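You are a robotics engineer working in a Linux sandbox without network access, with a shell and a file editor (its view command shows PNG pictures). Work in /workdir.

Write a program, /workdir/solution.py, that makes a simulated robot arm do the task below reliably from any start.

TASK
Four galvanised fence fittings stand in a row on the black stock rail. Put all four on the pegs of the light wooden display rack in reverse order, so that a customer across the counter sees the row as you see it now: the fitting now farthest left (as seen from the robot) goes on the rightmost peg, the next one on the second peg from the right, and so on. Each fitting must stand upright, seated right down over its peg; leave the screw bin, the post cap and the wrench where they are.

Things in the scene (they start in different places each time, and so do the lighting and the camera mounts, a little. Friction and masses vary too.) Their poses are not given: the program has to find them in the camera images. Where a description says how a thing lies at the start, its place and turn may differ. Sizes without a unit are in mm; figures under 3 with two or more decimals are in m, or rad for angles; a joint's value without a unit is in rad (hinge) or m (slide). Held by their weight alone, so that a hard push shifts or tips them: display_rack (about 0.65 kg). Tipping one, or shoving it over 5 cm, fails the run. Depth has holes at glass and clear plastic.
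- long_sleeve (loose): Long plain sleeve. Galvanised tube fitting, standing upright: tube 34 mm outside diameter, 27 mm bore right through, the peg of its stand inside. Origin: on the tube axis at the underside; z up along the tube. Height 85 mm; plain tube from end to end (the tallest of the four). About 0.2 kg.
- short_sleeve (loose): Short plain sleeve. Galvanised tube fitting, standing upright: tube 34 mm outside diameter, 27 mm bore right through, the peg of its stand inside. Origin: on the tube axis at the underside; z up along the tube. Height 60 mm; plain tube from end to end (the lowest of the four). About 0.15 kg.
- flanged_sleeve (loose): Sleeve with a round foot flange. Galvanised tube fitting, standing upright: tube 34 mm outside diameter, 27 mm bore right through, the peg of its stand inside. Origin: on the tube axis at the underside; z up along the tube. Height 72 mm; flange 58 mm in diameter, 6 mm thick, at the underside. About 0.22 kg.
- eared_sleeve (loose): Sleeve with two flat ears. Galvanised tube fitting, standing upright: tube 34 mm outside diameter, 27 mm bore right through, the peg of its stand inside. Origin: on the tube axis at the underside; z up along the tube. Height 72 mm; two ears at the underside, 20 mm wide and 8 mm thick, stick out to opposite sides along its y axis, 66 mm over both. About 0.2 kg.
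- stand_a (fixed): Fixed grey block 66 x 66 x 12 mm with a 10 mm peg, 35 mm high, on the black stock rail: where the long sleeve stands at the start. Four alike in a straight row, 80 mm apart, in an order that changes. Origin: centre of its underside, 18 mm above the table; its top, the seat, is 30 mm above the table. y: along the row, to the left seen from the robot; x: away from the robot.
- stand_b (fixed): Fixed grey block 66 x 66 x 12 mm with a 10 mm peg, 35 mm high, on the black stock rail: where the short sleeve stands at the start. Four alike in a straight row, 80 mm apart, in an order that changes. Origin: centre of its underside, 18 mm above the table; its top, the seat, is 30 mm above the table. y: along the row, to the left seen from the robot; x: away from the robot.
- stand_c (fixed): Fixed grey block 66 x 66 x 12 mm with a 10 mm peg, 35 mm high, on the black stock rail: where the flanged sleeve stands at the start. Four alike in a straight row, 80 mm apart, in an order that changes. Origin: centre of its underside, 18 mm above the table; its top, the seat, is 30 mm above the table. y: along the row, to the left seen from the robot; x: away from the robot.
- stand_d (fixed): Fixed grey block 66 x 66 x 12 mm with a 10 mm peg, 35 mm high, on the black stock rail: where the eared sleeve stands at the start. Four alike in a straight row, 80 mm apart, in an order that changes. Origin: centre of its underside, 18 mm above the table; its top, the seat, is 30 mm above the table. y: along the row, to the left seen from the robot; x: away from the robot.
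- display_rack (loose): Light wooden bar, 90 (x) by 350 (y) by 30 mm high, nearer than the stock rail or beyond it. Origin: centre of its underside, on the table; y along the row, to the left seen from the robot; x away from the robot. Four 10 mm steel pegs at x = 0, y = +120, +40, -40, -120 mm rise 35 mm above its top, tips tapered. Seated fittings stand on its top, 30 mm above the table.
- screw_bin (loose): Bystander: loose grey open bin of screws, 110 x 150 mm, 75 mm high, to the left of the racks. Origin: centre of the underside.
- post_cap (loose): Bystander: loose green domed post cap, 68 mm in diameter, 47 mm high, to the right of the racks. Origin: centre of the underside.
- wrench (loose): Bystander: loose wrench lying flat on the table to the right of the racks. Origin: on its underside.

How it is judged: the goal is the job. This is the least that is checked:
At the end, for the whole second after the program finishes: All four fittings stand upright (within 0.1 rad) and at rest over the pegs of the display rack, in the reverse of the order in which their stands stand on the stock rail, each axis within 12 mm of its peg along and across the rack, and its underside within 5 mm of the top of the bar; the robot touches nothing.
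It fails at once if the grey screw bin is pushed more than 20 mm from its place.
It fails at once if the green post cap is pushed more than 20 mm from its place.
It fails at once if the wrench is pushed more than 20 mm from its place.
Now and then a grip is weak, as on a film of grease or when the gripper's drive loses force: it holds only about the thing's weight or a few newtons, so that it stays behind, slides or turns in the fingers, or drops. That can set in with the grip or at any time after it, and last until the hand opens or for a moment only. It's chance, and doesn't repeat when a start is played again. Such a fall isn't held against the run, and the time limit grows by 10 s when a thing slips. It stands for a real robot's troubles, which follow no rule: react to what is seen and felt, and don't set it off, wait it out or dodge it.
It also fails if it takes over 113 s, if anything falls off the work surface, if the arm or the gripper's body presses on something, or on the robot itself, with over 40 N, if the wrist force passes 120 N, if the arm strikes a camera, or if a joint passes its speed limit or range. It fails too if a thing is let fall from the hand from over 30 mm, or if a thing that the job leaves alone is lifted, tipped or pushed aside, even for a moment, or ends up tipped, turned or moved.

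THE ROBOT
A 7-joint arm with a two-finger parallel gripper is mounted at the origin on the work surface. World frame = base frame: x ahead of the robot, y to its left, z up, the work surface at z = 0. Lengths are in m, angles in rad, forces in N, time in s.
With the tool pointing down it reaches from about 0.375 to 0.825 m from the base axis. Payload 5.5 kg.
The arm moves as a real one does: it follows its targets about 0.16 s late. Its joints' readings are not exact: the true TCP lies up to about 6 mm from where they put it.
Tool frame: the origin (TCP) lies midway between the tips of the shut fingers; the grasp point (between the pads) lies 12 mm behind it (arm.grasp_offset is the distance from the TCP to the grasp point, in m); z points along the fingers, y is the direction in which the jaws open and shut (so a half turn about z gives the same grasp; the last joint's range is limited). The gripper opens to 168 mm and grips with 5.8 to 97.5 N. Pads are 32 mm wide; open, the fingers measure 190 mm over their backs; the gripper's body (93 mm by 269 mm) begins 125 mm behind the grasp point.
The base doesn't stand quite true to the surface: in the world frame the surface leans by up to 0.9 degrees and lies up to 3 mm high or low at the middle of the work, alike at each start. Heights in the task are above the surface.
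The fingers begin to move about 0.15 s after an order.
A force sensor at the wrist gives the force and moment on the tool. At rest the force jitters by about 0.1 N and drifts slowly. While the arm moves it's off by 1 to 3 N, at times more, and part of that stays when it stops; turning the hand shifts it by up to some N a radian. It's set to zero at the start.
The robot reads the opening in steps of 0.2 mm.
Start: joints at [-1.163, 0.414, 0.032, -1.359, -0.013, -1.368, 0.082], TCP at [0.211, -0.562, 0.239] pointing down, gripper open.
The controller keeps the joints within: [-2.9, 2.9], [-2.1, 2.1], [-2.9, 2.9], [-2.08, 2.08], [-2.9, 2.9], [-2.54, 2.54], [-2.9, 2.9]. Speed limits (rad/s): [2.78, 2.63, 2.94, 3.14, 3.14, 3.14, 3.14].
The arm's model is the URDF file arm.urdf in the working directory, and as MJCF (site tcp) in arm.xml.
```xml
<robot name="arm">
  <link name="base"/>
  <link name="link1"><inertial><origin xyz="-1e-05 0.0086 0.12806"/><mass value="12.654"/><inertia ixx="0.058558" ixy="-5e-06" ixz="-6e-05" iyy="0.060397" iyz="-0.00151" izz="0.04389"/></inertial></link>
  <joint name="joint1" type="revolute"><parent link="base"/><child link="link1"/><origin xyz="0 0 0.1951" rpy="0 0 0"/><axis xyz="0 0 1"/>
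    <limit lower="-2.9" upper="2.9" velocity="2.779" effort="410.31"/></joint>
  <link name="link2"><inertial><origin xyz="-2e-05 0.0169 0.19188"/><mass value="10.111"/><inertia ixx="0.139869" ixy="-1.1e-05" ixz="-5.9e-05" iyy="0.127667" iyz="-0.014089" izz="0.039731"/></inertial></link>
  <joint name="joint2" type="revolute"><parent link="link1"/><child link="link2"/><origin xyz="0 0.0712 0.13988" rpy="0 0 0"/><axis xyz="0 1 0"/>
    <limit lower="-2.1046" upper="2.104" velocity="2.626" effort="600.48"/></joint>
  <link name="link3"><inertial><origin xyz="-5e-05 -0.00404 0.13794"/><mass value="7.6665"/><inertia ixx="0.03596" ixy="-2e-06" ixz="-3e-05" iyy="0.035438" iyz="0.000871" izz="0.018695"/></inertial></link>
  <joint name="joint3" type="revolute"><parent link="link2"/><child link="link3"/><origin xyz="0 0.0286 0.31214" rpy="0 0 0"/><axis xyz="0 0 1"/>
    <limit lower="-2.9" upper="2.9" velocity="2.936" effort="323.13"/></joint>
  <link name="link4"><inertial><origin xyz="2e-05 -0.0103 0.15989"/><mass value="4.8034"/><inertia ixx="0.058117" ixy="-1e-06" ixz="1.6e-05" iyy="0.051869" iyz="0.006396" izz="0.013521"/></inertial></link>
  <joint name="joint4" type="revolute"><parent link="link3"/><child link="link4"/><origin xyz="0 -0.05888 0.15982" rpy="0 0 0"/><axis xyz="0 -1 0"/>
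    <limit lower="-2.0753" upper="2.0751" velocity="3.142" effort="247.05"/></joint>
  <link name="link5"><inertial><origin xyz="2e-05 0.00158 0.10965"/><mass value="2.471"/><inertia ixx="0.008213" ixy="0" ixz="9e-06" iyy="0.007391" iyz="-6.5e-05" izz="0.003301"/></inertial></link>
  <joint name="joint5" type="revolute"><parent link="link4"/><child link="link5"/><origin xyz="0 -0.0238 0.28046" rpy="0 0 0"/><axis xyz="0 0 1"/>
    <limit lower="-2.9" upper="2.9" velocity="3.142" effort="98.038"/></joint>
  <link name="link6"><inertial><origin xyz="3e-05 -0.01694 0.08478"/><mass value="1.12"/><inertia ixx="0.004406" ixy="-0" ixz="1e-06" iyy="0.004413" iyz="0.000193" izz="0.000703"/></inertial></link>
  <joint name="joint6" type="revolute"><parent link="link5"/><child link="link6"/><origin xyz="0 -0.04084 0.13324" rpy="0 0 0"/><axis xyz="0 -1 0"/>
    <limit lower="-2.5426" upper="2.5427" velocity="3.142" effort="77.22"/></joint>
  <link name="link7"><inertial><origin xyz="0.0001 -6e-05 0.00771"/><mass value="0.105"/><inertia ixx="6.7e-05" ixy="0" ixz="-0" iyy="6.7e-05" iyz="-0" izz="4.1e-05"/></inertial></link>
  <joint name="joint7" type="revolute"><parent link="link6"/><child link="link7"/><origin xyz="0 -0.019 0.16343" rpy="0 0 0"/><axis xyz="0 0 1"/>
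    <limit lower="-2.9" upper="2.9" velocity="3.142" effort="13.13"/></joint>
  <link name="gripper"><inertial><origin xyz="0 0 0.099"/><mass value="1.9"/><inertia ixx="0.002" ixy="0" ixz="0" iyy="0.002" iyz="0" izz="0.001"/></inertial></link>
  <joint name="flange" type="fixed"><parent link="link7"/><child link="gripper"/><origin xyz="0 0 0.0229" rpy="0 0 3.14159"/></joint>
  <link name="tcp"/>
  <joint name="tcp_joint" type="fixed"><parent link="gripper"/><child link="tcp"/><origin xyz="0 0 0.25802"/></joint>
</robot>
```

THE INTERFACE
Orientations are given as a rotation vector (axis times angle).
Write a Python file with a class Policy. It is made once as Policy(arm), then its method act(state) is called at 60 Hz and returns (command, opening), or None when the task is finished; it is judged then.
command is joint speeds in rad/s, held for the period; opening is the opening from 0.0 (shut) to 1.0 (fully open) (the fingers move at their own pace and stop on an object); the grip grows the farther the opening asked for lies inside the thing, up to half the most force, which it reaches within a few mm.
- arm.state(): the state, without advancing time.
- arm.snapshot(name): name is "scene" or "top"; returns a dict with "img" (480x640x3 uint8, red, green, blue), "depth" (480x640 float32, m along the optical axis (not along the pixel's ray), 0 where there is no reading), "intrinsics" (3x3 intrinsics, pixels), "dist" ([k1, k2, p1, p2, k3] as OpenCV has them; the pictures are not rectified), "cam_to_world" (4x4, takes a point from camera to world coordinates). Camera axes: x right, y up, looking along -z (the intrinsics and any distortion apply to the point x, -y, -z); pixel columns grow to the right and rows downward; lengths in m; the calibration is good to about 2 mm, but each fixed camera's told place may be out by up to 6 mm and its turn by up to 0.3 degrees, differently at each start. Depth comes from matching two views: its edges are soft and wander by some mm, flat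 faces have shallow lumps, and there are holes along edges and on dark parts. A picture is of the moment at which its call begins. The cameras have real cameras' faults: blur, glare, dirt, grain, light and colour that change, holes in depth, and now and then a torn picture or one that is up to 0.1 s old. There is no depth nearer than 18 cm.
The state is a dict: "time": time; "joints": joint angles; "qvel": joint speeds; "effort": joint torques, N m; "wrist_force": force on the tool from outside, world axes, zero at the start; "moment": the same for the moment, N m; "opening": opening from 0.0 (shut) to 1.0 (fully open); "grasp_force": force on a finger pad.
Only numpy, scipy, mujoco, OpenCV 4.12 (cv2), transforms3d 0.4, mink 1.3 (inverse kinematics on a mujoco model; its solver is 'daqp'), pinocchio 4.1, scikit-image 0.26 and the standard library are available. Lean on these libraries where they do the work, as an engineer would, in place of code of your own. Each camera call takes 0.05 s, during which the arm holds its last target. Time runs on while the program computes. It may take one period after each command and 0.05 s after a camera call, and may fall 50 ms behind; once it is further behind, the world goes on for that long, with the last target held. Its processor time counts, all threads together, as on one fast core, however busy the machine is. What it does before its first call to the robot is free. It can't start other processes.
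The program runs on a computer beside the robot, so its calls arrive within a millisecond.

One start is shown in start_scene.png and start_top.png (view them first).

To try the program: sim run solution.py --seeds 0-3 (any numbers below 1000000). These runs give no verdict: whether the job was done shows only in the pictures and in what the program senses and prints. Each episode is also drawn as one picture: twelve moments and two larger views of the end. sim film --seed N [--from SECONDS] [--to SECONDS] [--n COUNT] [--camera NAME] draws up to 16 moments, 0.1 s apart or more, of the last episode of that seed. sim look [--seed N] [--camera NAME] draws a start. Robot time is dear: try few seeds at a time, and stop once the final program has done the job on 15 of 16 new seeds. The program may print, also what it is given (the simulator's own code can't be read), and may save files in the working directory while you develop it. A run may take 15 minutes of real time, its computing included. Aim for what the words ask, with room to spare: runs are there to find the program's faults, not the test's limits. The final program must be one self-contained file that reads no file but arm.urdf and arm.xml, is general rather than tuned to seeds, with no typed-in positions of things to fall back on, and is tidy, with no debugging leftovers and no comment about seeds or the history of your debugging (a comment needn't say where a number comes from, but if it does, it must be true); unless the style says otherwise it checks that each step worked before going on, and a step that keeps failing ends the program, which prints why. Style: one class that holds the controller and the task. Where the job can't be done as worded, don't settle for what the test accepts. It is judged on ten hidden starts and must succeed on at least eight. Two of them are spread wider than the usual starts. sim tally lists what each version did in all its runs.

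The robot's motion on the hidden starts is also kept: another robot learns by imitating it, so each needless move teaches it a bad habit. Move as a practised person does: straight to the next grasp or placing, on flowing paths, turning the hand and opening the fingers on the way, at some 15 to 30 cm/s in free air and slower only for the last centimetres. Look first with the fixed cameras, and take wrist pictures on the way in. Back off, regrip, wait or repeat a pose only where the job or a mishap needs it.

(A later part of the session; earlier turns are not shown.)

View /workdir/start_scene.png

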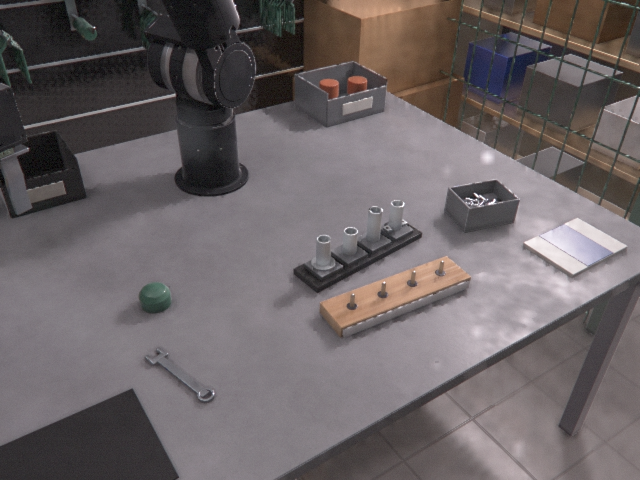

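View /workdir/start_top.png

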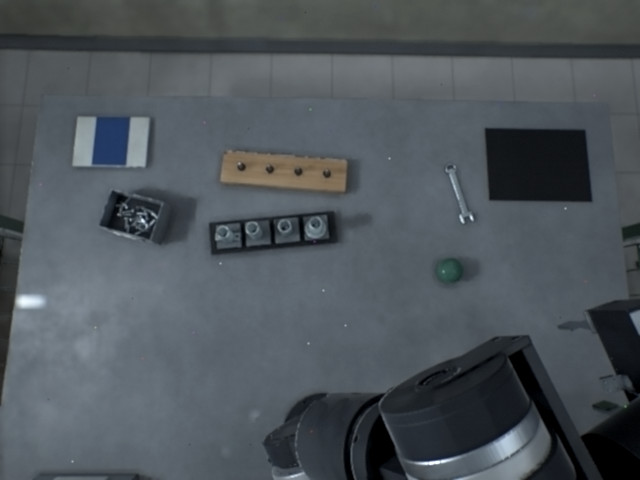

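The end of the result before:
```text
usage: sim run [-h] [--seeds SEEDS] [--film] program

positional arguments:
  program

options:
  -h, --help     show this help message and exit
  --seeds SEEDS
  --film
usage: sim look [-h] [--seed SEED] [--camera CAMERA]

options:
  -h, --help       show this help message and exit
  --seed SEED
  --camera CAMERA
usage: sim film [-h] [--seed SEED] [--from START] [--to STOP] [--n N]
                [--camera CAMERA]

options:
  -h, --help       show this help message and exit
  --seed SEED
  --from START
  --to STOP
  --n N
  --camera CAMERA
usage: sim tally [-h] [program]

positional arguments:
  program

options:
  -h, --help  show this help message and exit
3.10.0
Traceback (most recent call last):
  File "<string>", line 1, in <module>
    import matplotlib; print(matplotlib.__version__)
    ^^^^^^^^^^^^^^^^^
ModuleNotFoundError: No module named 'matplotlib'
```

```bash
cd /workdir; mkdir -p data; cat > capture.py <<'E'
import numpy as np, pickle, hashlib
class Policy:
    def __init__(self, arm):
        self.arm=arm
        print([a for a in dir(arm) if not a.startswith('_')], arm.grasp_offset)
    def act(self, s):
        d={'state':s,'top':[],'scene':[]}
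        for i in range(5):
            for n in ('top','scene'):
                d[n].append(self.arm.snapshot(n))
        h=hashlib.md5(d['top'][0]['cam_to_world'].tobytes()).hexdigest()[:6]
        pickle.dump(d,open(f'data/{h}.pkl','wb'))
        print('saved',h,s, self.arm.state()['time'])
        for n in ('top','scene'):
            print(d[n][0]['intrinsics'],d[n][0]['dist'],d[n][0]['cam_to_world'])
        return None
E
time sim run capture.py --seeds 0-7
```

```text
seed 0: ran (1.8 s)
  peaks (forces smoothed over 0.04 s; joint_speed as a share of its limit): {'wrist_N': 0.11, 'joint_speed': 0.0}
  printed:
    ['Unreachable', 'grasp_offset', 'snapshot', 'state'] 0.0115
    saved e0b1c1 {'time': 0.0, 'joints': array([-1.16250674,  0.41456411,  0.03215153, -1.35974985, -0.0131275 ,
           -1.36840029,  0.08150408]), 'qvel': array([-0.00335071, -0.0013972 , -0.00293576,  0.00046952,  0.00114858,
            0.00446443,  0.00038132]), 'effort': array([ 4.73003069e-01, -8.98904602e+01, -3.43921313e+00,  3.52170975e+01,
           -1.68006726e+00, -7.11021581e-02,  8.07786530e-03]), 'wrist_force': array([0., 0., 0.]), 'moment': array([-0.00358593, -0.00231951, -0.00539381]), 'grasp_force': 0.0, 'opening': 1.0002802958015269} 0.5
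    [[439.77333333   0.         319.5       ]
     [  0.         439.77333333 239.5       ]
     [  0.           0.           1.        ]] [-0.05  0.06  0.    0.    0.  ] [[-0.00729501  0.98833743 -0.1521049   0.32722691]
     [-0.9999486  -0.00613886  0.00806926  0.03130414]
     [ 0.0070414   0.15215594  0.98833142  1.17861822]
     [ 0.          0.          0.          1.        ]]
    [[606.3   0.  316.5]
     [  0.  606.3 245. ]
     [  0.    0.    1. ]] [0.0227 0.     0.     0.     0.    ] [[ 0.5664253  -0.49267124  0.66063411  1.44813735]
     [ 0.82410614  0.34190879 -0.45160541 -0.6174173 ]
     [-0.00338361  0.80023336  0.59967919  0.91870289]
     [ 0.          0.          0.          1.        ]]
seed 1: ran (1.8 s)
  peaks (forces smoothed over 0.04 s; joint_speed as a share of its limit): {'wrist_N': 0.11, 'joint_speed': 0.0}
  printed:
    ['Unreachable', 'grasp_offset', 'snapshot', 'state'] 0.0115
    saved 395e74 {'time': 0.0, 'joints': array([-1.16250414,  0.4145665 ,  0.03214789, -1.35975244, -0.01312677,
           -1.3683934 ,  0.08149893]), 'qvel': array([-0.00286958, -0.00017531,  0.00334152,  0.00331586,  0.00156158,
            0.00196699,  0.00132394]), 'effort': array([ 4.74181844e-01, -8.98816890e+01, -3.43499650e+00,  3.52275387e+01,
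           -1.67225399e+00, -6.77334027e-02,  7.94053190e-03]), 'wrist_force': array([0., 0., 0.]), 'moment': array([ 0.00532267, -0.01217802,  0.00360299]), 'grasp_force': 0.0, 'opening': 1.0002802958015269} 0.5
    [[439.77333333   0.         319.5       ]
     [  0.         439.77333333 239.5       ]
     [  0.           0.           1.        ]] [-0.05  0.06  0.    0.    0.  ] [[-0.01992686  0.98679906 -0.16071882  0.30981206]
     [-0.99980072 -0.0194746   0.00438886  0.04198621]
     [ 0.00120098  0.16077425  0.98699048  1.19969793]
     [ 0.          0.          0.          1.        ]]
    [[606.3   0.  316.5]
     [  0.  606.3 245. ]
     [  0.    0.    1. ]] [0.0227 0.     0.     0.     0.    ] [[ 0.57932311 -0.47360851  0.66338504  1.45076493]
     [ 0.81509646  0.33503182 -0.47262188 -0.63903026]
     [ 0.00158265  0.81452357  0.5801283   0.88042841]
     [ 0.          0.          0.          1.        ]]
seed 2: ran (1.8 s)
  peaks (forces smoothed over 0.04 s; joint_speed as a share of its limit): {'wrist_N': 0.11, 'joint_speed': 0.0}
  printed:
    ['Unreachable', 'grasp_offset', 'snapshot', 'state'] 0.0115
    saved 603240 {'time': 0.0, 'joints': array([-1.16250063,  0.41456659,  0.03214957, -1.35975009, -0.0131296 ,
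           -1.36839131,  0.08150066]), 'qvel': array([ 0.00199049,  0.00113744,  0.00176087, -0.00192913,  0.00115542,
            0.00028818,  0.00030689]), 'effort': array([ 4.72844834e-01, -8.98897400e+01, -3.44810575e+00,  3.52170019e+01,
           -1.67766430e+00, -7.05068692e-02, -1.40957453e-03]), 'wrist_force': array([0., 0., 0.]), 'moment': array([ 0.0013405 ,  0.00699345, -0.0038089 ]), 'grasp_force': 0.0, 'opening': 1.0002802958015269} 0.5
    [[439.77333333   0.         319.5       ]
     [  0.         439.77333333 239.5       ]
     [  0.           0.           1.        ]] [-0.05  0.06  0.    0.    0.  ] [[ 0.01456943  0.98761829 -0.1561981   0.32126413]
     [-0.99936911  0.01944334  0.029721    0.05896875]
     [ 0.03239001  0.15566654  0.98727849  1.20486963]
     [ 0.          0.          0.          1.        ]]
    [[606.3   0.  316.5]
     [  0.  606.3 245. ]
     [  0.    0.    1. ]] [0.0227 0.     0.     0.     0.    ] [[ 0.56581992 -0.48209095  0.66890667  1.46738384]
     [ 0.82413303  0.3558028  -0.44069164 -0.61133465]
     [-0.02554542  0.80062018  0.59862739  0.90435692]
     [ 0.          0.          0.          1.        ]]
seed 3: ran (1.8 s)
  peaks (forces smoothed over 0.04 s; joint_speed as a share of its limit): {'wrist_N': 0.11, 'joint_speed': 0.0}
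  printed:
    ['Unreachable', 'grasp_offset', 'snapshot', 'state'] 0.0115
    saved 2b0419 {'time': 0.0, 'joints': array([-1.16250316,  0.41456612,  0.03214697, -1.35975039, -0.01312326,
           -1.36839477,  0.08150148]), 'qvel': array([ 0.00027305,  0.0017868 , -0.00086018, -0.00116307, -0.00043861,
           -0.00253238, -0.00012217]), 'effort': array([ 4.81749888e-01, -8.98859944e+01, -3.44352640e+00,  3.52089915e+01,
           -1.67789233e+00, -6.54158445e-02,  9.77111890e-03]), 'wrist_force': array([0., 0., 0.]), 'moment': array([-0.00354247, -0.00492467, -0.00753067]), 'grasp_force': 0.0, 'opening': 1.0002802958015269} 0.5
    [[439.77333333   0.         319.5       ]
     [  0.         439.77333333 239.5       ]
     [  0.           0.           1.        ]] [-0.05  0.06  0.    0.    0.  ] [[ 0.02321776  0.99174867 -0.12607743  0.33429786]
     [-0.99972829  0.02277107 -0.00498329  0.04217531]
     [-0.00207126  0.12615887  0.99200789  1.20581087]
     [ 0.          0.          0.          1.        ]]
    [[606.3   0.  316.5]
     [  0.  606.3 245. ]
     [  0.    0.    1. ]] [0.0227 0.     0.     0.     0.    ] [[ 0.56474119 -0.48914267  0.66468551  1.46661337]
     [ 0.82518073  0.34640838 -0.44618157 -0.62676854]
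     [-0.01200619  0.80046279  0.59926219  0.90571539]
     [ 0.          0.          0.          1.        ]]
seed 4: ran (1.8 s)
  peaks (forces smoothed over 0.04 s; joint_speed as a share of its limit): {'wrist_N': 0.11, 'joint_speed': 0.0}
  printed:
    ['Unreachable', 'grasp_offset', 'snapshot', 'state'] 0.0115
    saved 2a6b0f {'time': 0.0, 'joints': array([-1.16250352,  0.41456661,  0.03214883, -1.3597483 , -0.01312622,
           -1.36839495,  0.08149583]), 'qvel': array([-0.00101181, -0.00149565, -0.00172138,  0.00124549,  0.00082328,
           -0.00118953, -0.0001307 ]), 'effort': array([ 4.75992531e-01, -8.98968386e+01, -3.44673168e+00,  3.52186104e+01,
           -1.68188246e+00, -5.89597626e-02, -3.53439668e-03]), 'wrist_force': array([0., 0., 0.]), 'moment': array([ 0.0139876 , -0.01004648,  0.01502108]), 'grasp_force': 0.0, 'opening': 1.0002802958015269} 0.5
    [[439.77333333   0.         319.5       ]
     [  0.         439.77333333 239.5       ]
     [  0.           0.           1.        ]] [-0.05  0.06  0.    0.    0.  ] [[ 0.01181834  0.98663713 -0.16250385  0.31088293]
     [-0.99989301  0.01025986 -0.01042629  0.02890108]
     [-0.0086197   0.16260969  0.98665282  1.20315025]
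     [ 0.          0.          0.          1.        ]]
    [[606.3   0.  316.5]
     [  0.  606.3 245. ]
     [  0.    0.    1. ]] [0.0227 0.     0.     0.     0.    ] [[ 0.56119991 -0.47555855  0.67742064  1.46418289]
     [ 0.82752363  0.3383096  -0.44805273 -0.60168783]
     [-0.0161026   0.81202874  0.58339526  0.90523589]
     [ 0.          0.          0.          1.        ]]
seed 5: ran (1.8 s)
  peaks (forces smoothed over 0.04 s; joint_speed as a share of its limit): {'wrist_N': 0.11, 'joint_speed': 0.0}
  printed:
    ['Unreachable', 'grasp_offset', 'snapshot', 'state'] 0.0115
    saved 828219 {'time': 0.0, 'joints': array([-1.16250296,  0.41456385,  0.03214816, -1.35975436, -0.01312573,
           -1.36839822,  0.08149504]), 'qvel': array([-0.00167431, -0.00295109,  0.00078964,  0.00041823,  0.00101166,
           -0.00468015, -0.00203831]), 'effort': array([ 4.79650977e-01, -8.98989689e+01, -3.43869274e+00,  3.52049542e+01,
           -1.68346524e+00, -7.26851826e-02,  1.16572595e-02]), 'wrist_force': array([0., 0., 0.]), 'moment': array([-0.00118211,  0.00316414,  0.00507215]), 'grasp_force': 0.0, 'opening': 1.0002802958015269} 0.5
    [[439.77333333   0.         319.5       ]
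     [  0.         439.77333333 239.5       ]
     [  0.           0.           1.        ]] [-0.05  0.06  0.    0.    0.  ] [[-0.01600788  0.98888954 -0.1477878   0.31972644]
     [-0.99962987 -0.01257652  0.02412353  0.05378257]
     [ 0.02199685  0.14811927  0.98872485  1.19065524]
     [ 0.          0.          0.          1.        ]]
    [[606.3   0.  316.5]
     [  0.  606.3 245. ]
     [  0.    0.    1. ]] [0.0227 0.     0.     0.     0.    ] [[ 0.56447785 -0.49333864  0.66180189  1.45440796]
     [ 0.82539395  0.32815154 -0.45939242 -0.62969547]
     [ 0.00946472  0.80556412  0.592433    0.90461294]
     [ 0.          0.          0.          1.        ]]
seed 6: ran (1.8 s)
  peaks (forces smoothed over 0.04 s; joint_speed as a share of its limit): {'wrist_N': 0.11, 'joint_speed': 0.0}
  printed:
    ['Unreachable', 'grasp_offset', 'snapshot', 'state'] 0.0115
    saved 7f6a92 {'time': 0.0, 'joints': array([-1.16250697,  0.41456342,  0.03214806, -1.35975151, -0.01313047,
           -1.36839176,  0.08149955]), 'qvel': array([ 0.00015638, -0.00175322, -0.00126082,  0.00148886,  0.00023105,
           -0.00139055,  0.00018088]), 'effort': array([ 4.83430935e-01, -8.98821435e+01, -3.43883881e+00,  3.52186710e+01,
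           -1.68734101e+00, -6.60108689e-02,  1.81665092e-03]), 'wrist_force': array([0., 0., 0.]), 'moment': array([0.00615376, 0.00223942, 0.00285415]), 'grasp_force': 0.0, 'opening': 1.0002802958015269} 0.5
    [[439.77333333   0.         319.5       ]
     [  0.         439.77333333 239.5       ]
     [  0.           0.           1.        ]] [-0.05  0.06  0.    0.    0.  ] [[ 0.01267747  0.99061345 -0.13610388  0.34690353]
     [-0.99988458  0.01369878  0.00656984  0.02779734]
     [ 0.00837263  0.13600488  0.99067279  1.19308164]
     [ 0.          0.          0.          1.        ]]
    [[606.3   0.  316.5]
     [  0.  606.3 245. ]
     [  0.    0.    1. ]] [0.0227 0.     0.     0.     0.    ] [[ 0.57284035 -0.48621344  0.65988667  1.44976761]
     [ 0.81966085  0.34290607 -0.45888072 -0.62325458]
     [-0.00316518  0.80374867  0.59496056  0.91126713]
     [ 0.          0.          0.          1.        ]]
seed 7: ran (1.8 s)
  peaks (forces smoothed over 0.04 s; joint_speed as a share of its limit): {'wrist_N': 0.11, 'joint_speed': 0.0}
  printed:
    ['Unreachable', 'grasp_offset', 'snapshot', 'state'] 0.0115
    saved e44f89 {'time': 0.0, 'joints': array([-1.16250602,  0.4145667 ,  0.03214751, -1.35975536, -0.0131262 ,
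           -1.36839738,  0.08149941]), 'qvel': array([ 8.84175271e-05,  2.54241714e-04,  2.48917012e-03, -1.41610943e-03,
            7.73822895e-04,  7.56739575e-04, -1.36280318e-03]), 'effort': array([ 4.91000702e-01, -8.98958220e+01, -3.45342667e+00,  3.52267878e+01,
           -1.68252737e+00, -8.05320923e-02,  8.72252996e-03]), 'wrist_force': array([0., 0., 0.]), 'moment': array([-0.00751173,  0.00503049,  0.01362793]), 'grasp_force': 0.0, 'opening': 1.0002802958015269} 0.5
    [[439.77333333   0.         319.5       ]
     [  0.         439.77333333 239.5       ]
     [  0.           0.           1.        ]] [-0.05  0.06  0.    0.    0.  ] [[ 0.02951266  0.98593095 -0.16452708  0.30653932]
     [-0.99953972  0.0279526  -0.0117898   0.03247621]
     [-0.00702497  0.1647993   0.9863021   1.18377741]
     [ 0.          0.          0.          1.        ]]
    [[606.3   0.  316.5]
     [  0.  606.3 245. ]
     [  0.    0.    1. ]] [0.0227 0.     0.     0.     0.    ] [[ 0.58985532 -0.45990328  0.66374669  1.44221766]
     [ 0.80693986  0.36655944 -0.46312228 -0.6348011 ]
     [-0.03031116  0.8087788   0.58733132  0.87978225]
     [ 0.          0.          0.          1.        ]]
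8 run

real	0m16.436s
user	0m0.028s
sys	0m0.000s
```

```bash
cd /workdir; i=0; for h in e0b1c1 395e74 603240 2b0419 2a6b0f 828219 7f6a92 e44f89; do mv data/$h.pkl data/s$i.pkl; i=$((i+1)); done; ls pics
cat > v1.py <<'E'
import pickle,numpy as np,cv2
D=[pickle.load(open(f'data/s{i}.pkl','rb')) for i in range(8)]
for n in ('top','scene'):
    ims=[d[n][0]['img'][...,::-1] for d in D]+[np.zeros((480,640,3),np.uint8)]
    cv2.imwrite(f'/tmp/all_{n}.png',np.vstack([np.hstack(ims[i*3:i*3+3]) for i in range(3)]))
def cloud(s,depth):
    u,v=np.meshgrid(np.arange(640.),np.arange(480.))
    p=cv2.undistortPoints(np.stack([u,v],-1).reshape(-1,1,2),s['intrinsics'],np.array(s['dist'])).reshape(480,640,2)
    c=np.stack([p[...,0],-p[...,1],-np.ones((480,640))],-1)*depth[...,None]
    T=s['cam_to_world'];return c@T[:3,:3].T+T[:3,3]
d=D[0]
for n,(x0,y0,x1,y1) in (('top',(190,130,370,270)),('scene',(280,190,480,345))):
    s=d[n][0]
    dd=np.stack([q['depth'] for q in d[n]]);dd[dd==0]=np.nan
    out=[]
    for im,dep in ((s['img'],dd[0]),(np.mean([q['img'] for q in d[n]],0).astype(np.uint8),np.nanmedian(dd,0))):
        z=cloud(s,dep)[...,2]
        c=cv2.applyColorMap(np.clip((np.nan_to_num(z)+.01)/.13*255,0,255).astype(np.uint8),cv2.COLORMAP_TURBO);c[np.isnan(z)]=0
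        out.append(np.hstack([cv2.resize(a[y0:y1,x0:x1],None,fx=4.5,fy=4.5,interpolation=cv2.INTER_NEAREST) for a in (im[...,::-1],c)]))
    cv2.imwrite(f'/tmp/z_{n}.png',np.vstack(out))
E
python v1.py 2>/dev/null
```

View /tmp/all_top.png

View /tmp/all_scene.png

View /tmp/z_top.png

View /tmp/z_scene.png

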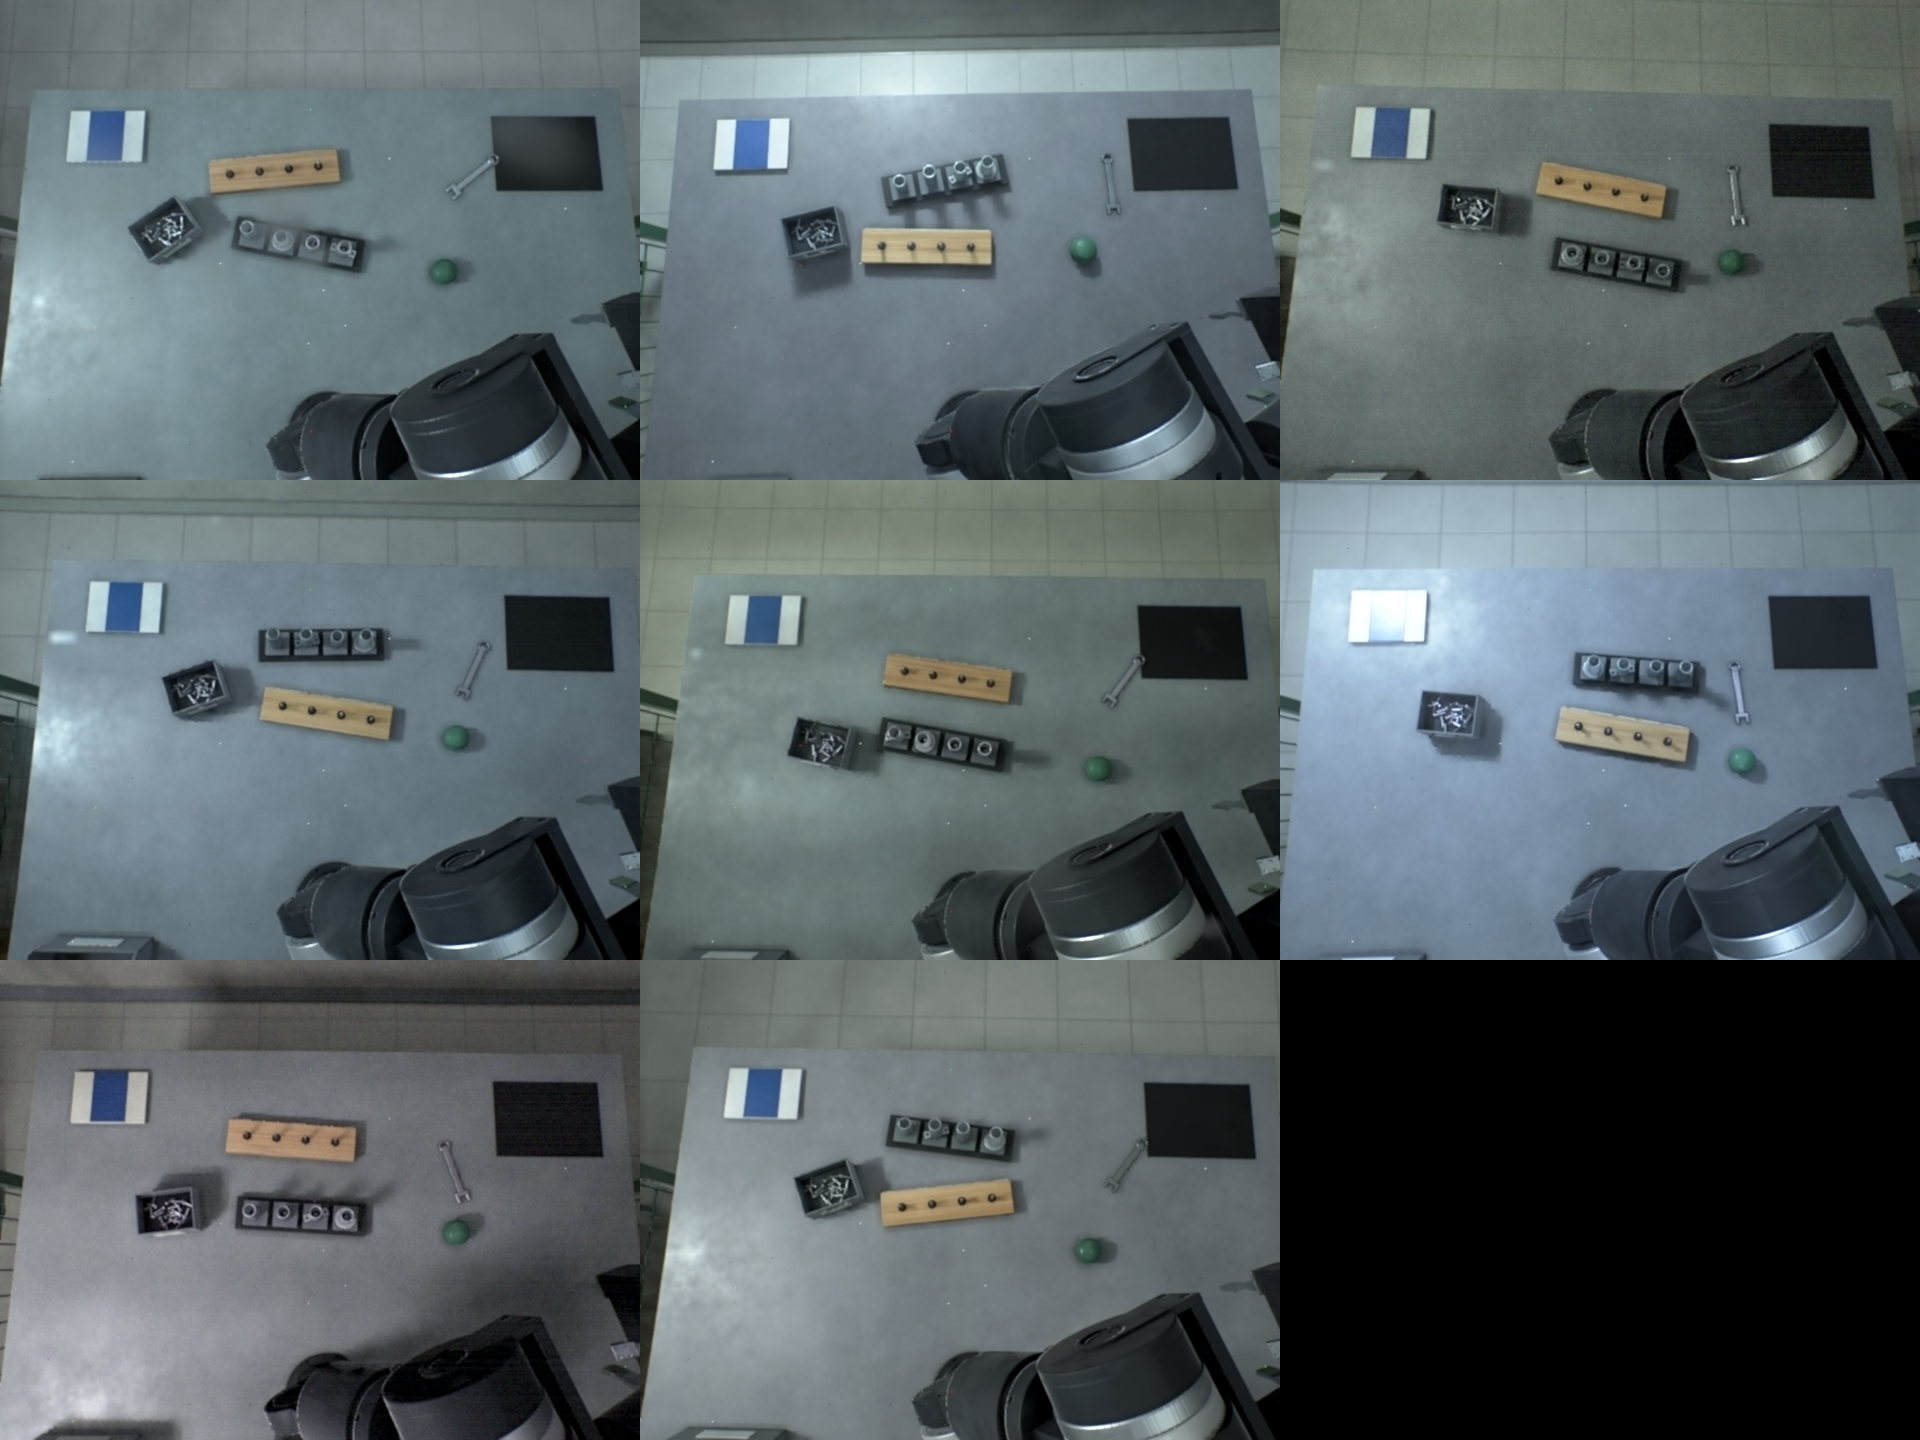

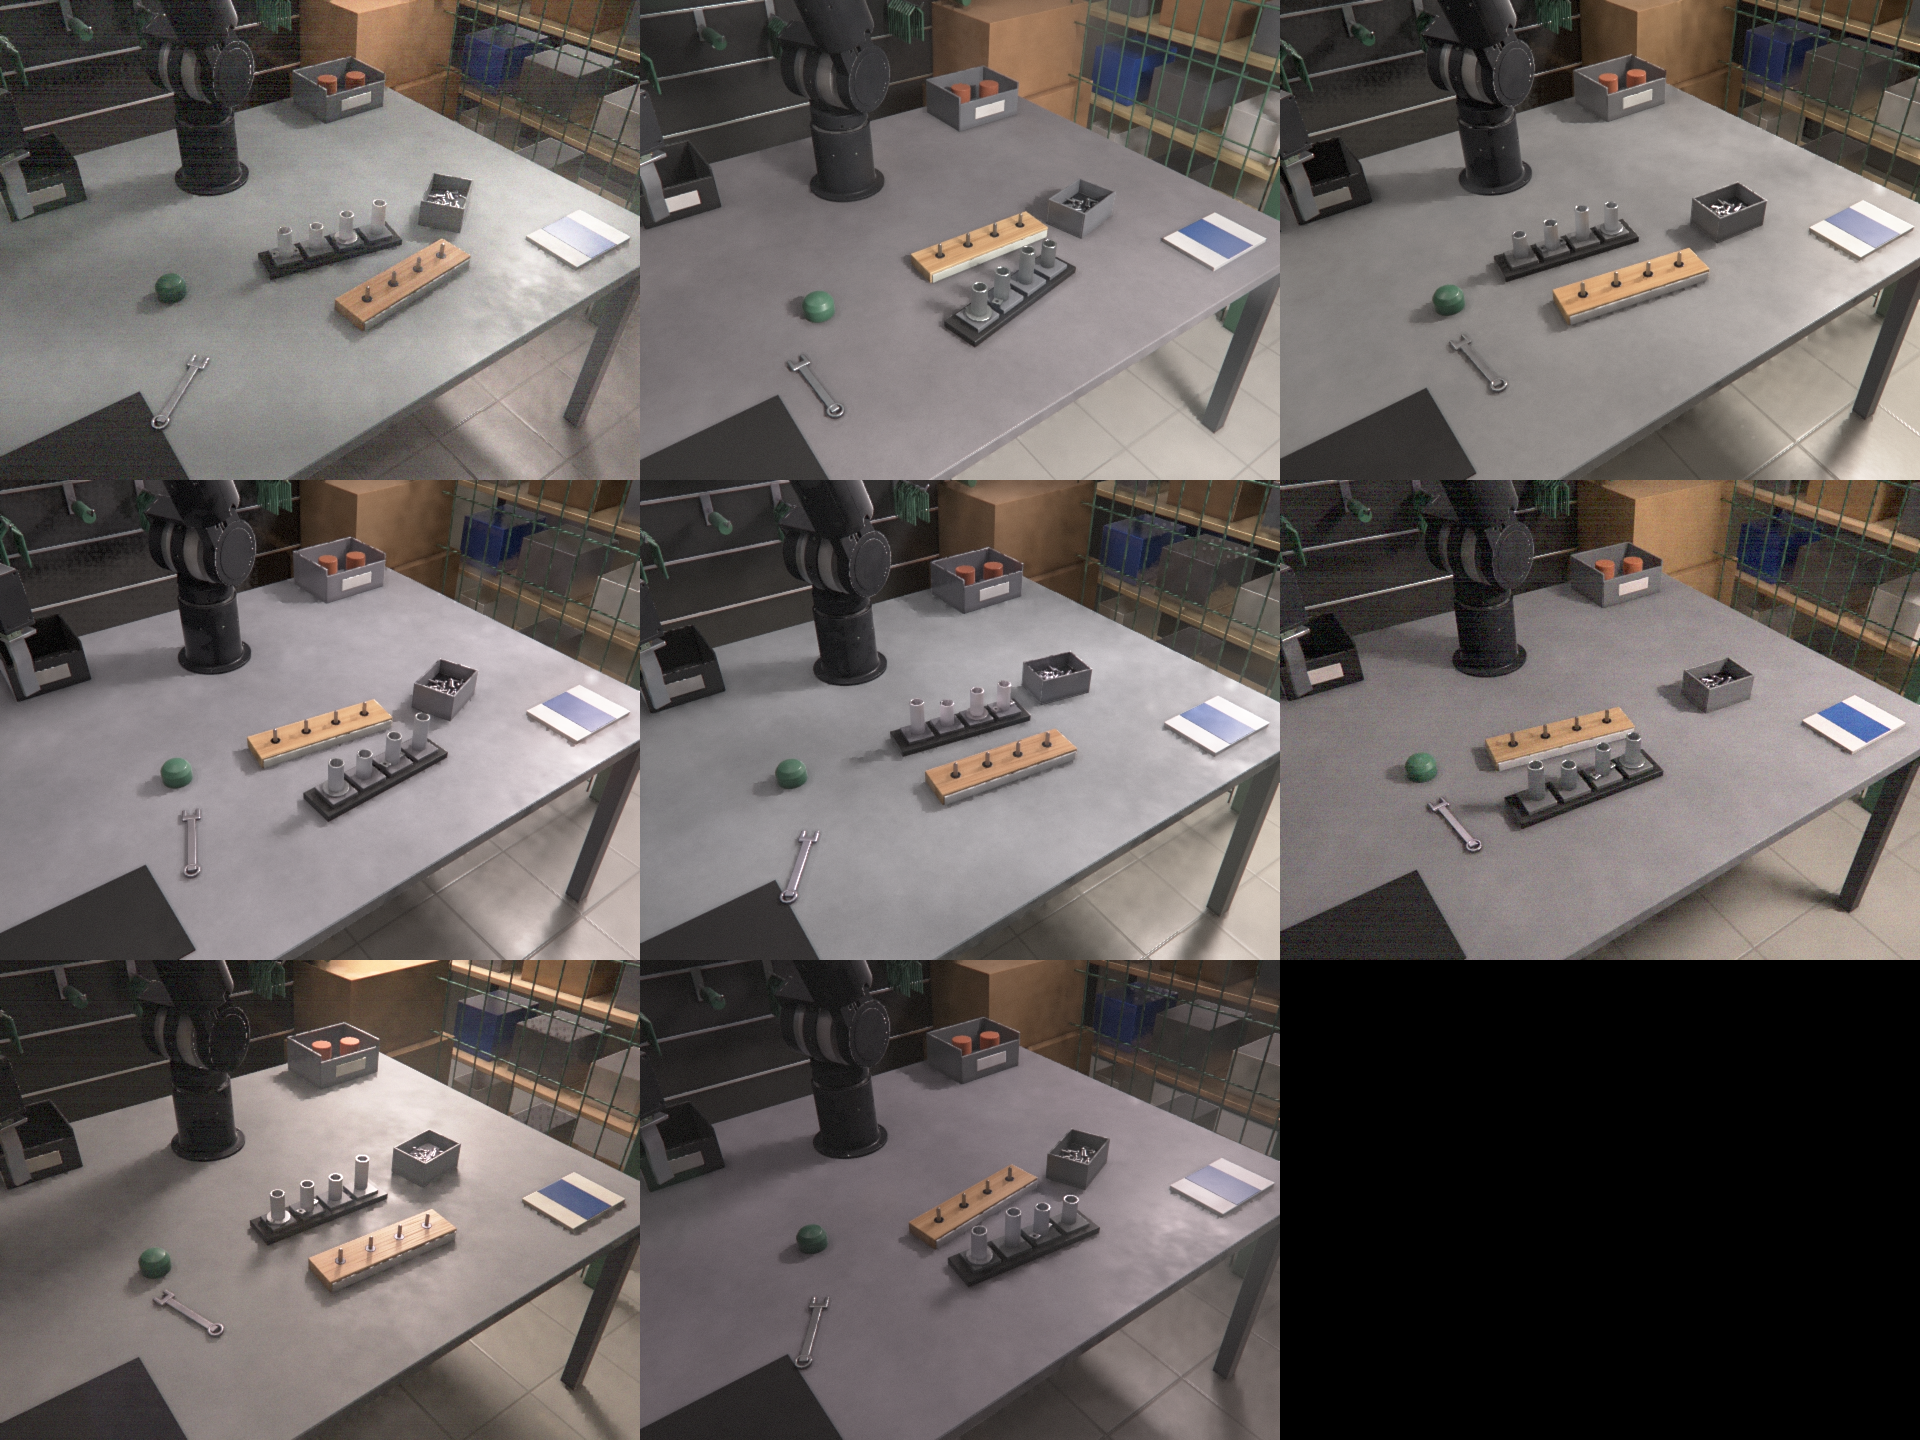

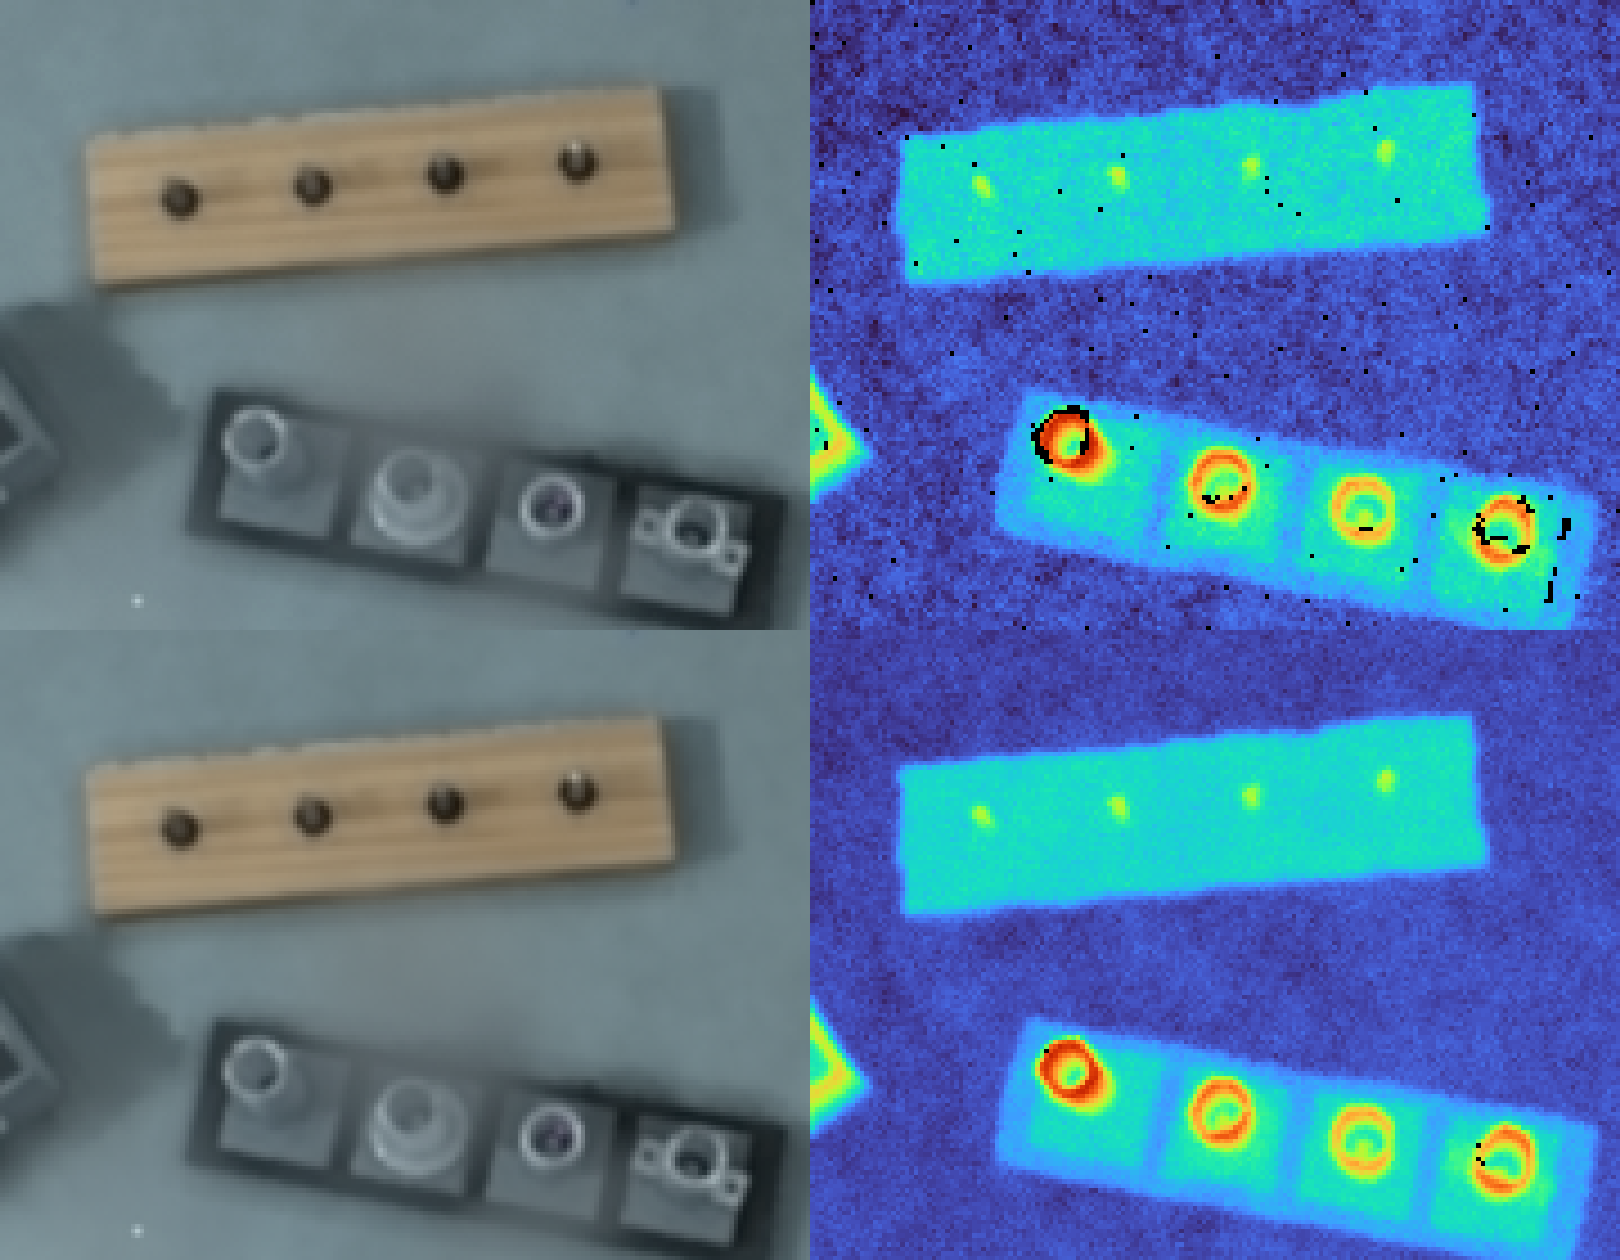

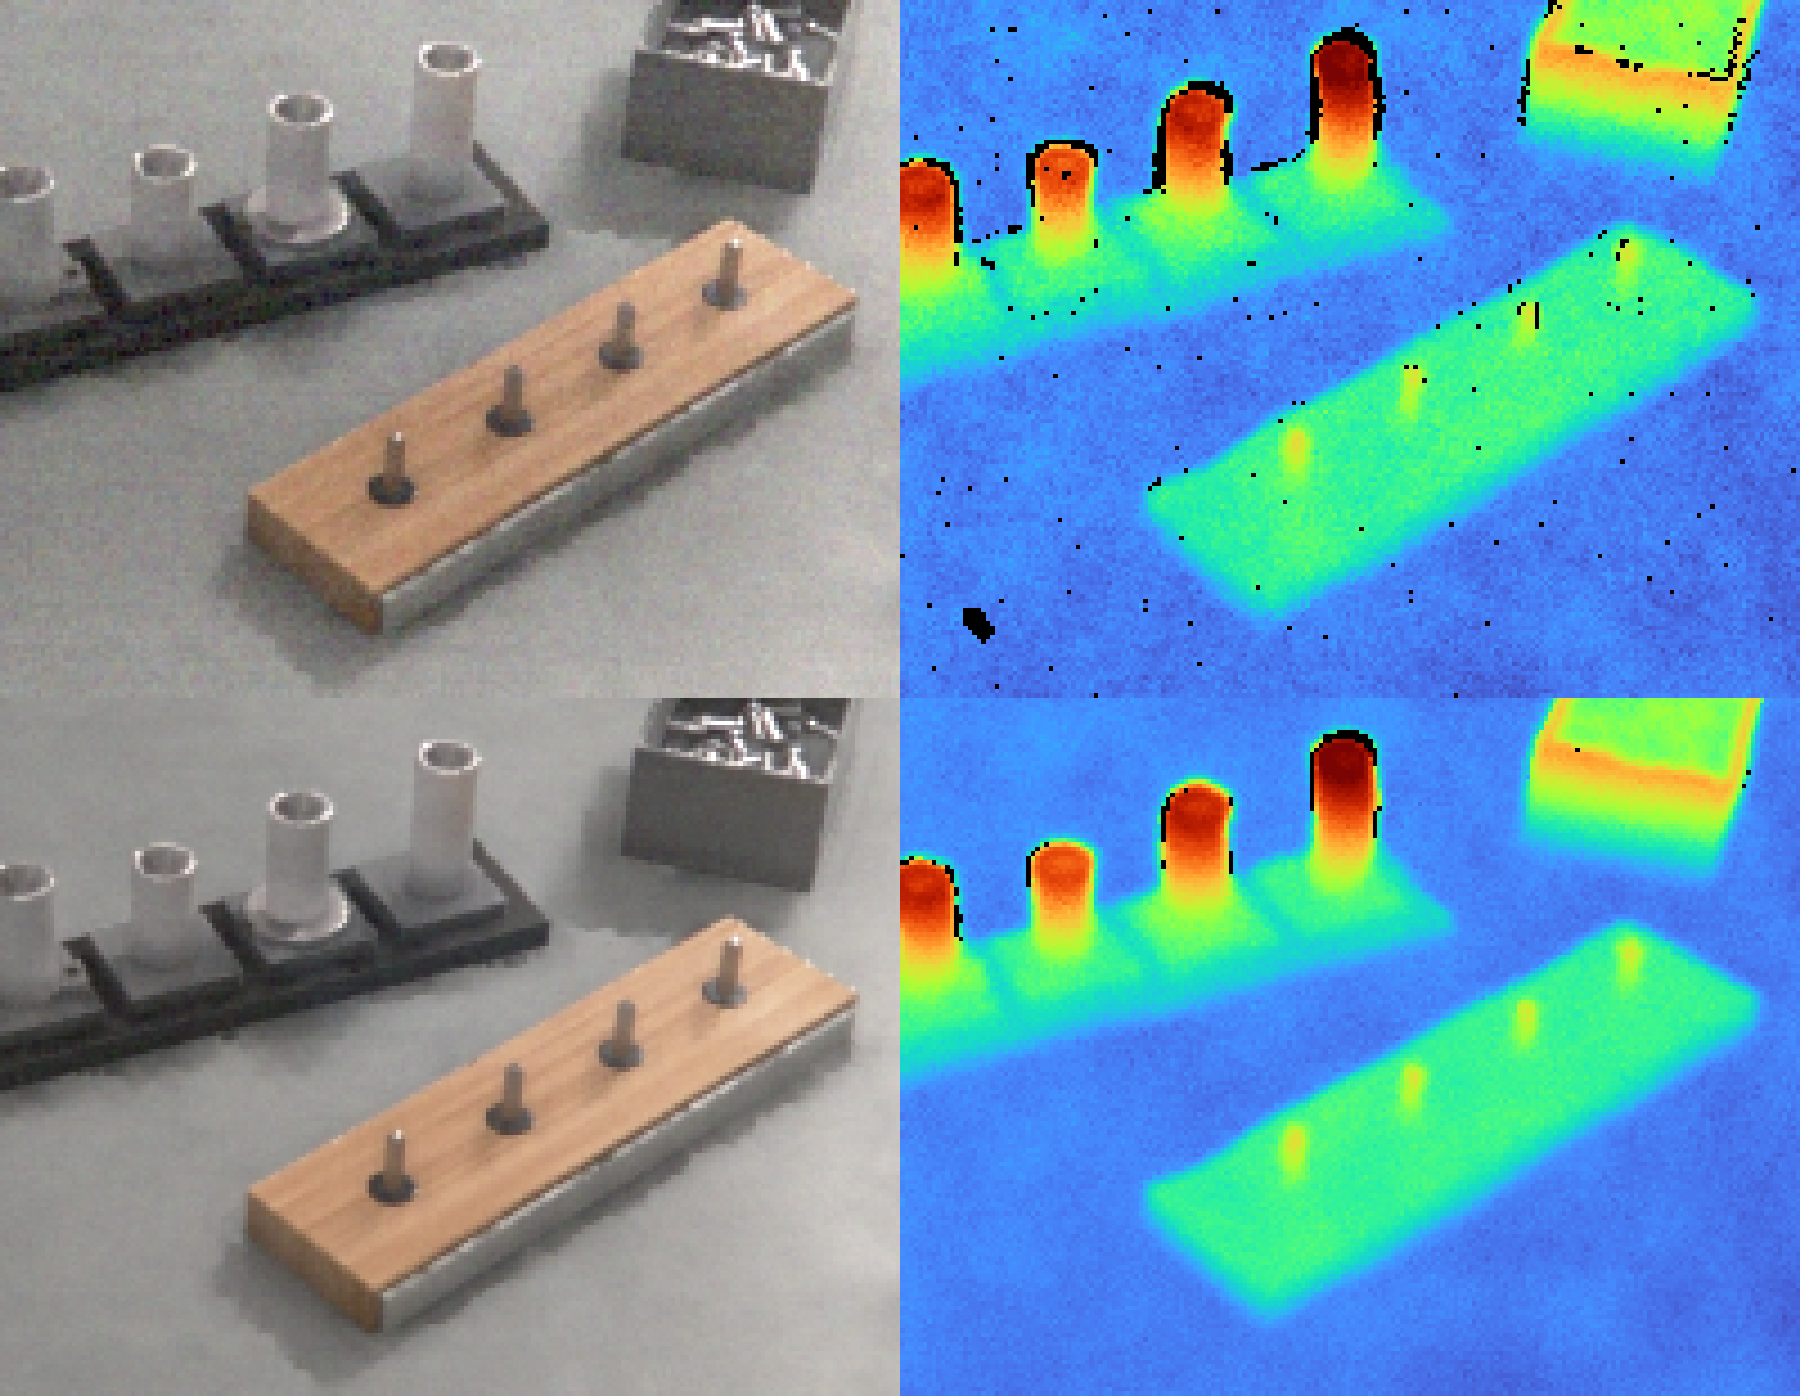

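```bash
cd /workdir; cat > v2.py <<'E'
import pickle,numpy as np,cv2,time,warnings
from scipy import ndimage as ni, optimize as op
warnings.simplefilter('ignore')
np.set_printoptions(precision=1,suppress=True,linewidth=200)
D=[pickle.load(open(f'data/s{i}.pkl','rb')) for i in range(8)]
def view(ss):
    s=ss[0]
    u,v=np.meshgrid(np.arange(640.),np.arange(480.))
    p=cv2.undistortPoints(np.stack([u,v],-1).reshape(-1,1,2),s['intrinsics'],np.array(s['dist'])).reshape(480,640,2)
    dd=np.stack([q['depth'] for q in ss]);dd[dd==0]=np.nan
    depth=np.nanmedian(dd,0)
    T=s['cam_to_world']
    ray=np.stack([p[...,0],-p[...,1],-np.ones((480,640))],-1)@T[:3,:3].T
    P=ray*depth[...,None]+T[:3,3]
    m=(abs(P[...,0]-.58)<.28)&(abs(P[...,1]-.05)<.45)&(abs(P[...,2])<.03)
    Q=P[m];A=np.c_[Q[:,0]-.6,Q[:,1],np.ones(len(Q))];k=np.ones(len(Q),bool)
    for t in (.012,.006,.004,.004):
        c=np.linalg.lstsq(A[k],Q[k,2])[0];k=abs(A@c-Q[:,2])<t
    h=P[...,2]-(c[0]*(P[...,0]-.6)+c[1]*P[...,1]+c[2])
    return dict(P=P,h=h,c=c,ray=ray,T=T,img=np.median([q['img'] for q in ss],0))
for i,d in enumerate(D):
    for n in('top','scene'):
        V=view(d[n]);P=V['P'];h=V['h'];im=V['img'];c=V['c'];o=V['T'][:3,3]
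        roi=(abs(P[...,0]-.6)<.3)&(abs(P[...,1])<.45)
        w=(im[...,0]-im[...,2])/(im[...,0]+im[...,2]+1)
        w-=np.median(w[roi])
        m=roi&(w>.12)&(h>.02)&(h<.04)
        L,k=ni.label(m);j=np.argmax(np.bincount(L[m]));m=L==j
        r=V['ray'][m];nrm=np.array([-c[0],-c[1],1]);t=(c[2]-.6*c[0]+.03-o@nrm)/(r@nrm);q=o+r*t[:,None]
        rect=cv2.minAreaRect((q[:,:2]*1000).astype(np.float32))
        print(i,n,'plane',c*1000,'rack',np.r_[rect[0],rect[1],rect[2]],'h',round(np.median(h[m])*1000,1),'w',round(np.median(w[m]),2))
        m=roi&(h>.048)&(h<.13);L,k=ni.label(m);out=[]
        for j in range(1,k+1):
            q=P[L==j];hh=h[L==j]
            if len(q)<60 or np.ptp(q[:,1])>.09:continue
            f=op.least_squares(lambda x:np.linalg.norm(q[:,:2]-x,axis=1)-.016,np.median(q[:,:2],0)-(.008*np.array([.77,-.64]) if n=='scene' else 0),loss='cauchy',f_scale=.002)
            out.append(np.r_[f.x,np.percentile(hh,95)]*1000)
        print('    ',*sorted(out,key=lambda a:a[1]))
E
python v2.py
```

```text
0 top plane [-4.6 -4.   0.9] rack [694.1 144.1  96.2 349.2   4.8] h 29.8 w 0.27
     [473.9 -38.   88.4] [487.4  40.   78.4] [502.6 119.5  90.3] [525.1 201.3 103.3]
0 scene plane [-8.5 -1.6 11. ] rack [694.6 136.8  93.  354.    4.9] h 29.9 w 0.21
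     [470.5 -36.7  97.3] [483.9  38.   86.7] [499.6 115.8  98.2] [521.1 200.9 110.2]
1 top plane [-6.   0.2 -8.4] rack [484.4 128.9 348.6  93.7  88.2] h 30.1 w 0.24
     [695.2 -40.   94.4] [683.9  32.1  92.9] [668.5 112.4 106.1] [653.9 193.3  81.6]
1 scene plane [-3.5 -2.3 -4.5] rack [492.8 112.6 354.4  99.8  88.7] h 29.7 w 0.23
     [700.2 -48.6  97.4] [685.6  23.4  97.5] [670.5 106.7 109.9] [657.1 184.7  85.1]
2 top plane [-1.6 -4.6  3.1] rack [647.2  21.5 349.1  96.4  80.1] h 29.8 w 0.29
     [ 420.8 -135.6   78.3] [438.8 -62.   88.8] [447.7  19.8  97.1] [462.5  96.8  89.3]
2 scene plane [-4.7 -0.1 -0.7] rack [642.7  21.  352.8  96.8  80.3] h 30.1 w 0.25
     [ 412.1 -133.    82.8] [430.6 -56.2  96.4] [441.3  23.3 108.8] [454.7 101.3  96. ]
3 top plane [-4.7 -9.   2.3] rack [502.5  30.8 350.2  94.7  82.2] h 30.2 w 0.28
     [700.4 -68.   92.6] [696.6   7.9  81.1] [697.7  88.5  91.7] [692.4 175.4 105.5]
3 scene plane [-2.7 -6.6 -3.4] rack [506.1  29.2 350.9  97.8  82.9] h 29.5 w 0.24
     [699.  -65.8  95.1] [696.4   9.7  83. ] [697.9  91.1  97.4]
4 top plane [-5.9 -5.6 -6.3] rack [622.8  77.1 349.4  95.5  82.5] h 30.3 w 0.29
     [420.3 -22.   95.7] [435.1  54.   74.7] [445.4 135.1  87.2] [459.1 208.1  89.8] [394.7 411.5  62.3]
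4 scene plane [-6.8 -3.2  4. ] rack [624.9  73.1 349.8  97.5  83.4] h 29.1 w 0.25
     [ 374.7 -323.2   51.4] [417.5 -21.8 106.8] [430.8  52.5  85. ] [441.4 134.8  97.2] [456.2 208.8  96. ]
5 top plane [-4.7 -4.5 -2.8] rack [453.6 -35.3 349.1  92.9  79.5] h 29.5 w 0.24
     [ 614.1 -193.6  103.7] [ 622.4 -121.3   80.8] [625.9 -37.5  89.6] [634.2  39.8  91.7]
5 scene plane [-7.5 -7.1  0.1] rack [457.6 -42.3 350.6  96.   80.1] h 29.8 w 0.23
     [ 617.  -195.5  110.2] [ 626.3 -126.6   83.3] [628.4 -39.9  96.6] [635.3  38.5  96.5]
6 top plane [-3.5 -9.3 -2.7] rack [674.1 100.5 350.3  96.   86.2] h 30.0 w 0.23
     [459.  -49.2  87.1] [467.   31.   87.8] [467.1 113.4  78.1] [466.9 192.6 101.8]
6 scene plane [-2.5 -5.5 -1.3] rack [678.2  96.4 350.1  93.5  86.6] h 30.8 w 0.15
     [461.3 -46.1  95.8] [467.1  31.5  97.5] [467.4 112.3  86.5] [468.6 195.  109.2]
7 top plane [-1.1 -6.  -1. ] rack [489.9  80.5  93.7 349.5   7.2] h 30.0 w 0.27
     [662.5 -43.   92.5] [670.3  42.2 105.7] [681.8 115.5  92.2] [687.9 195.9  80.5]
7 scene plane [-6.9 -3.9  2.1] rack [494.6  81.4  95.9 353.6   7.4] h 30.4 w 0.22
     [663.4 -39.1  98.2] [671.   47.  111.3] [681.8 119.7  96.4] [690.3 200.9  84.6]
```

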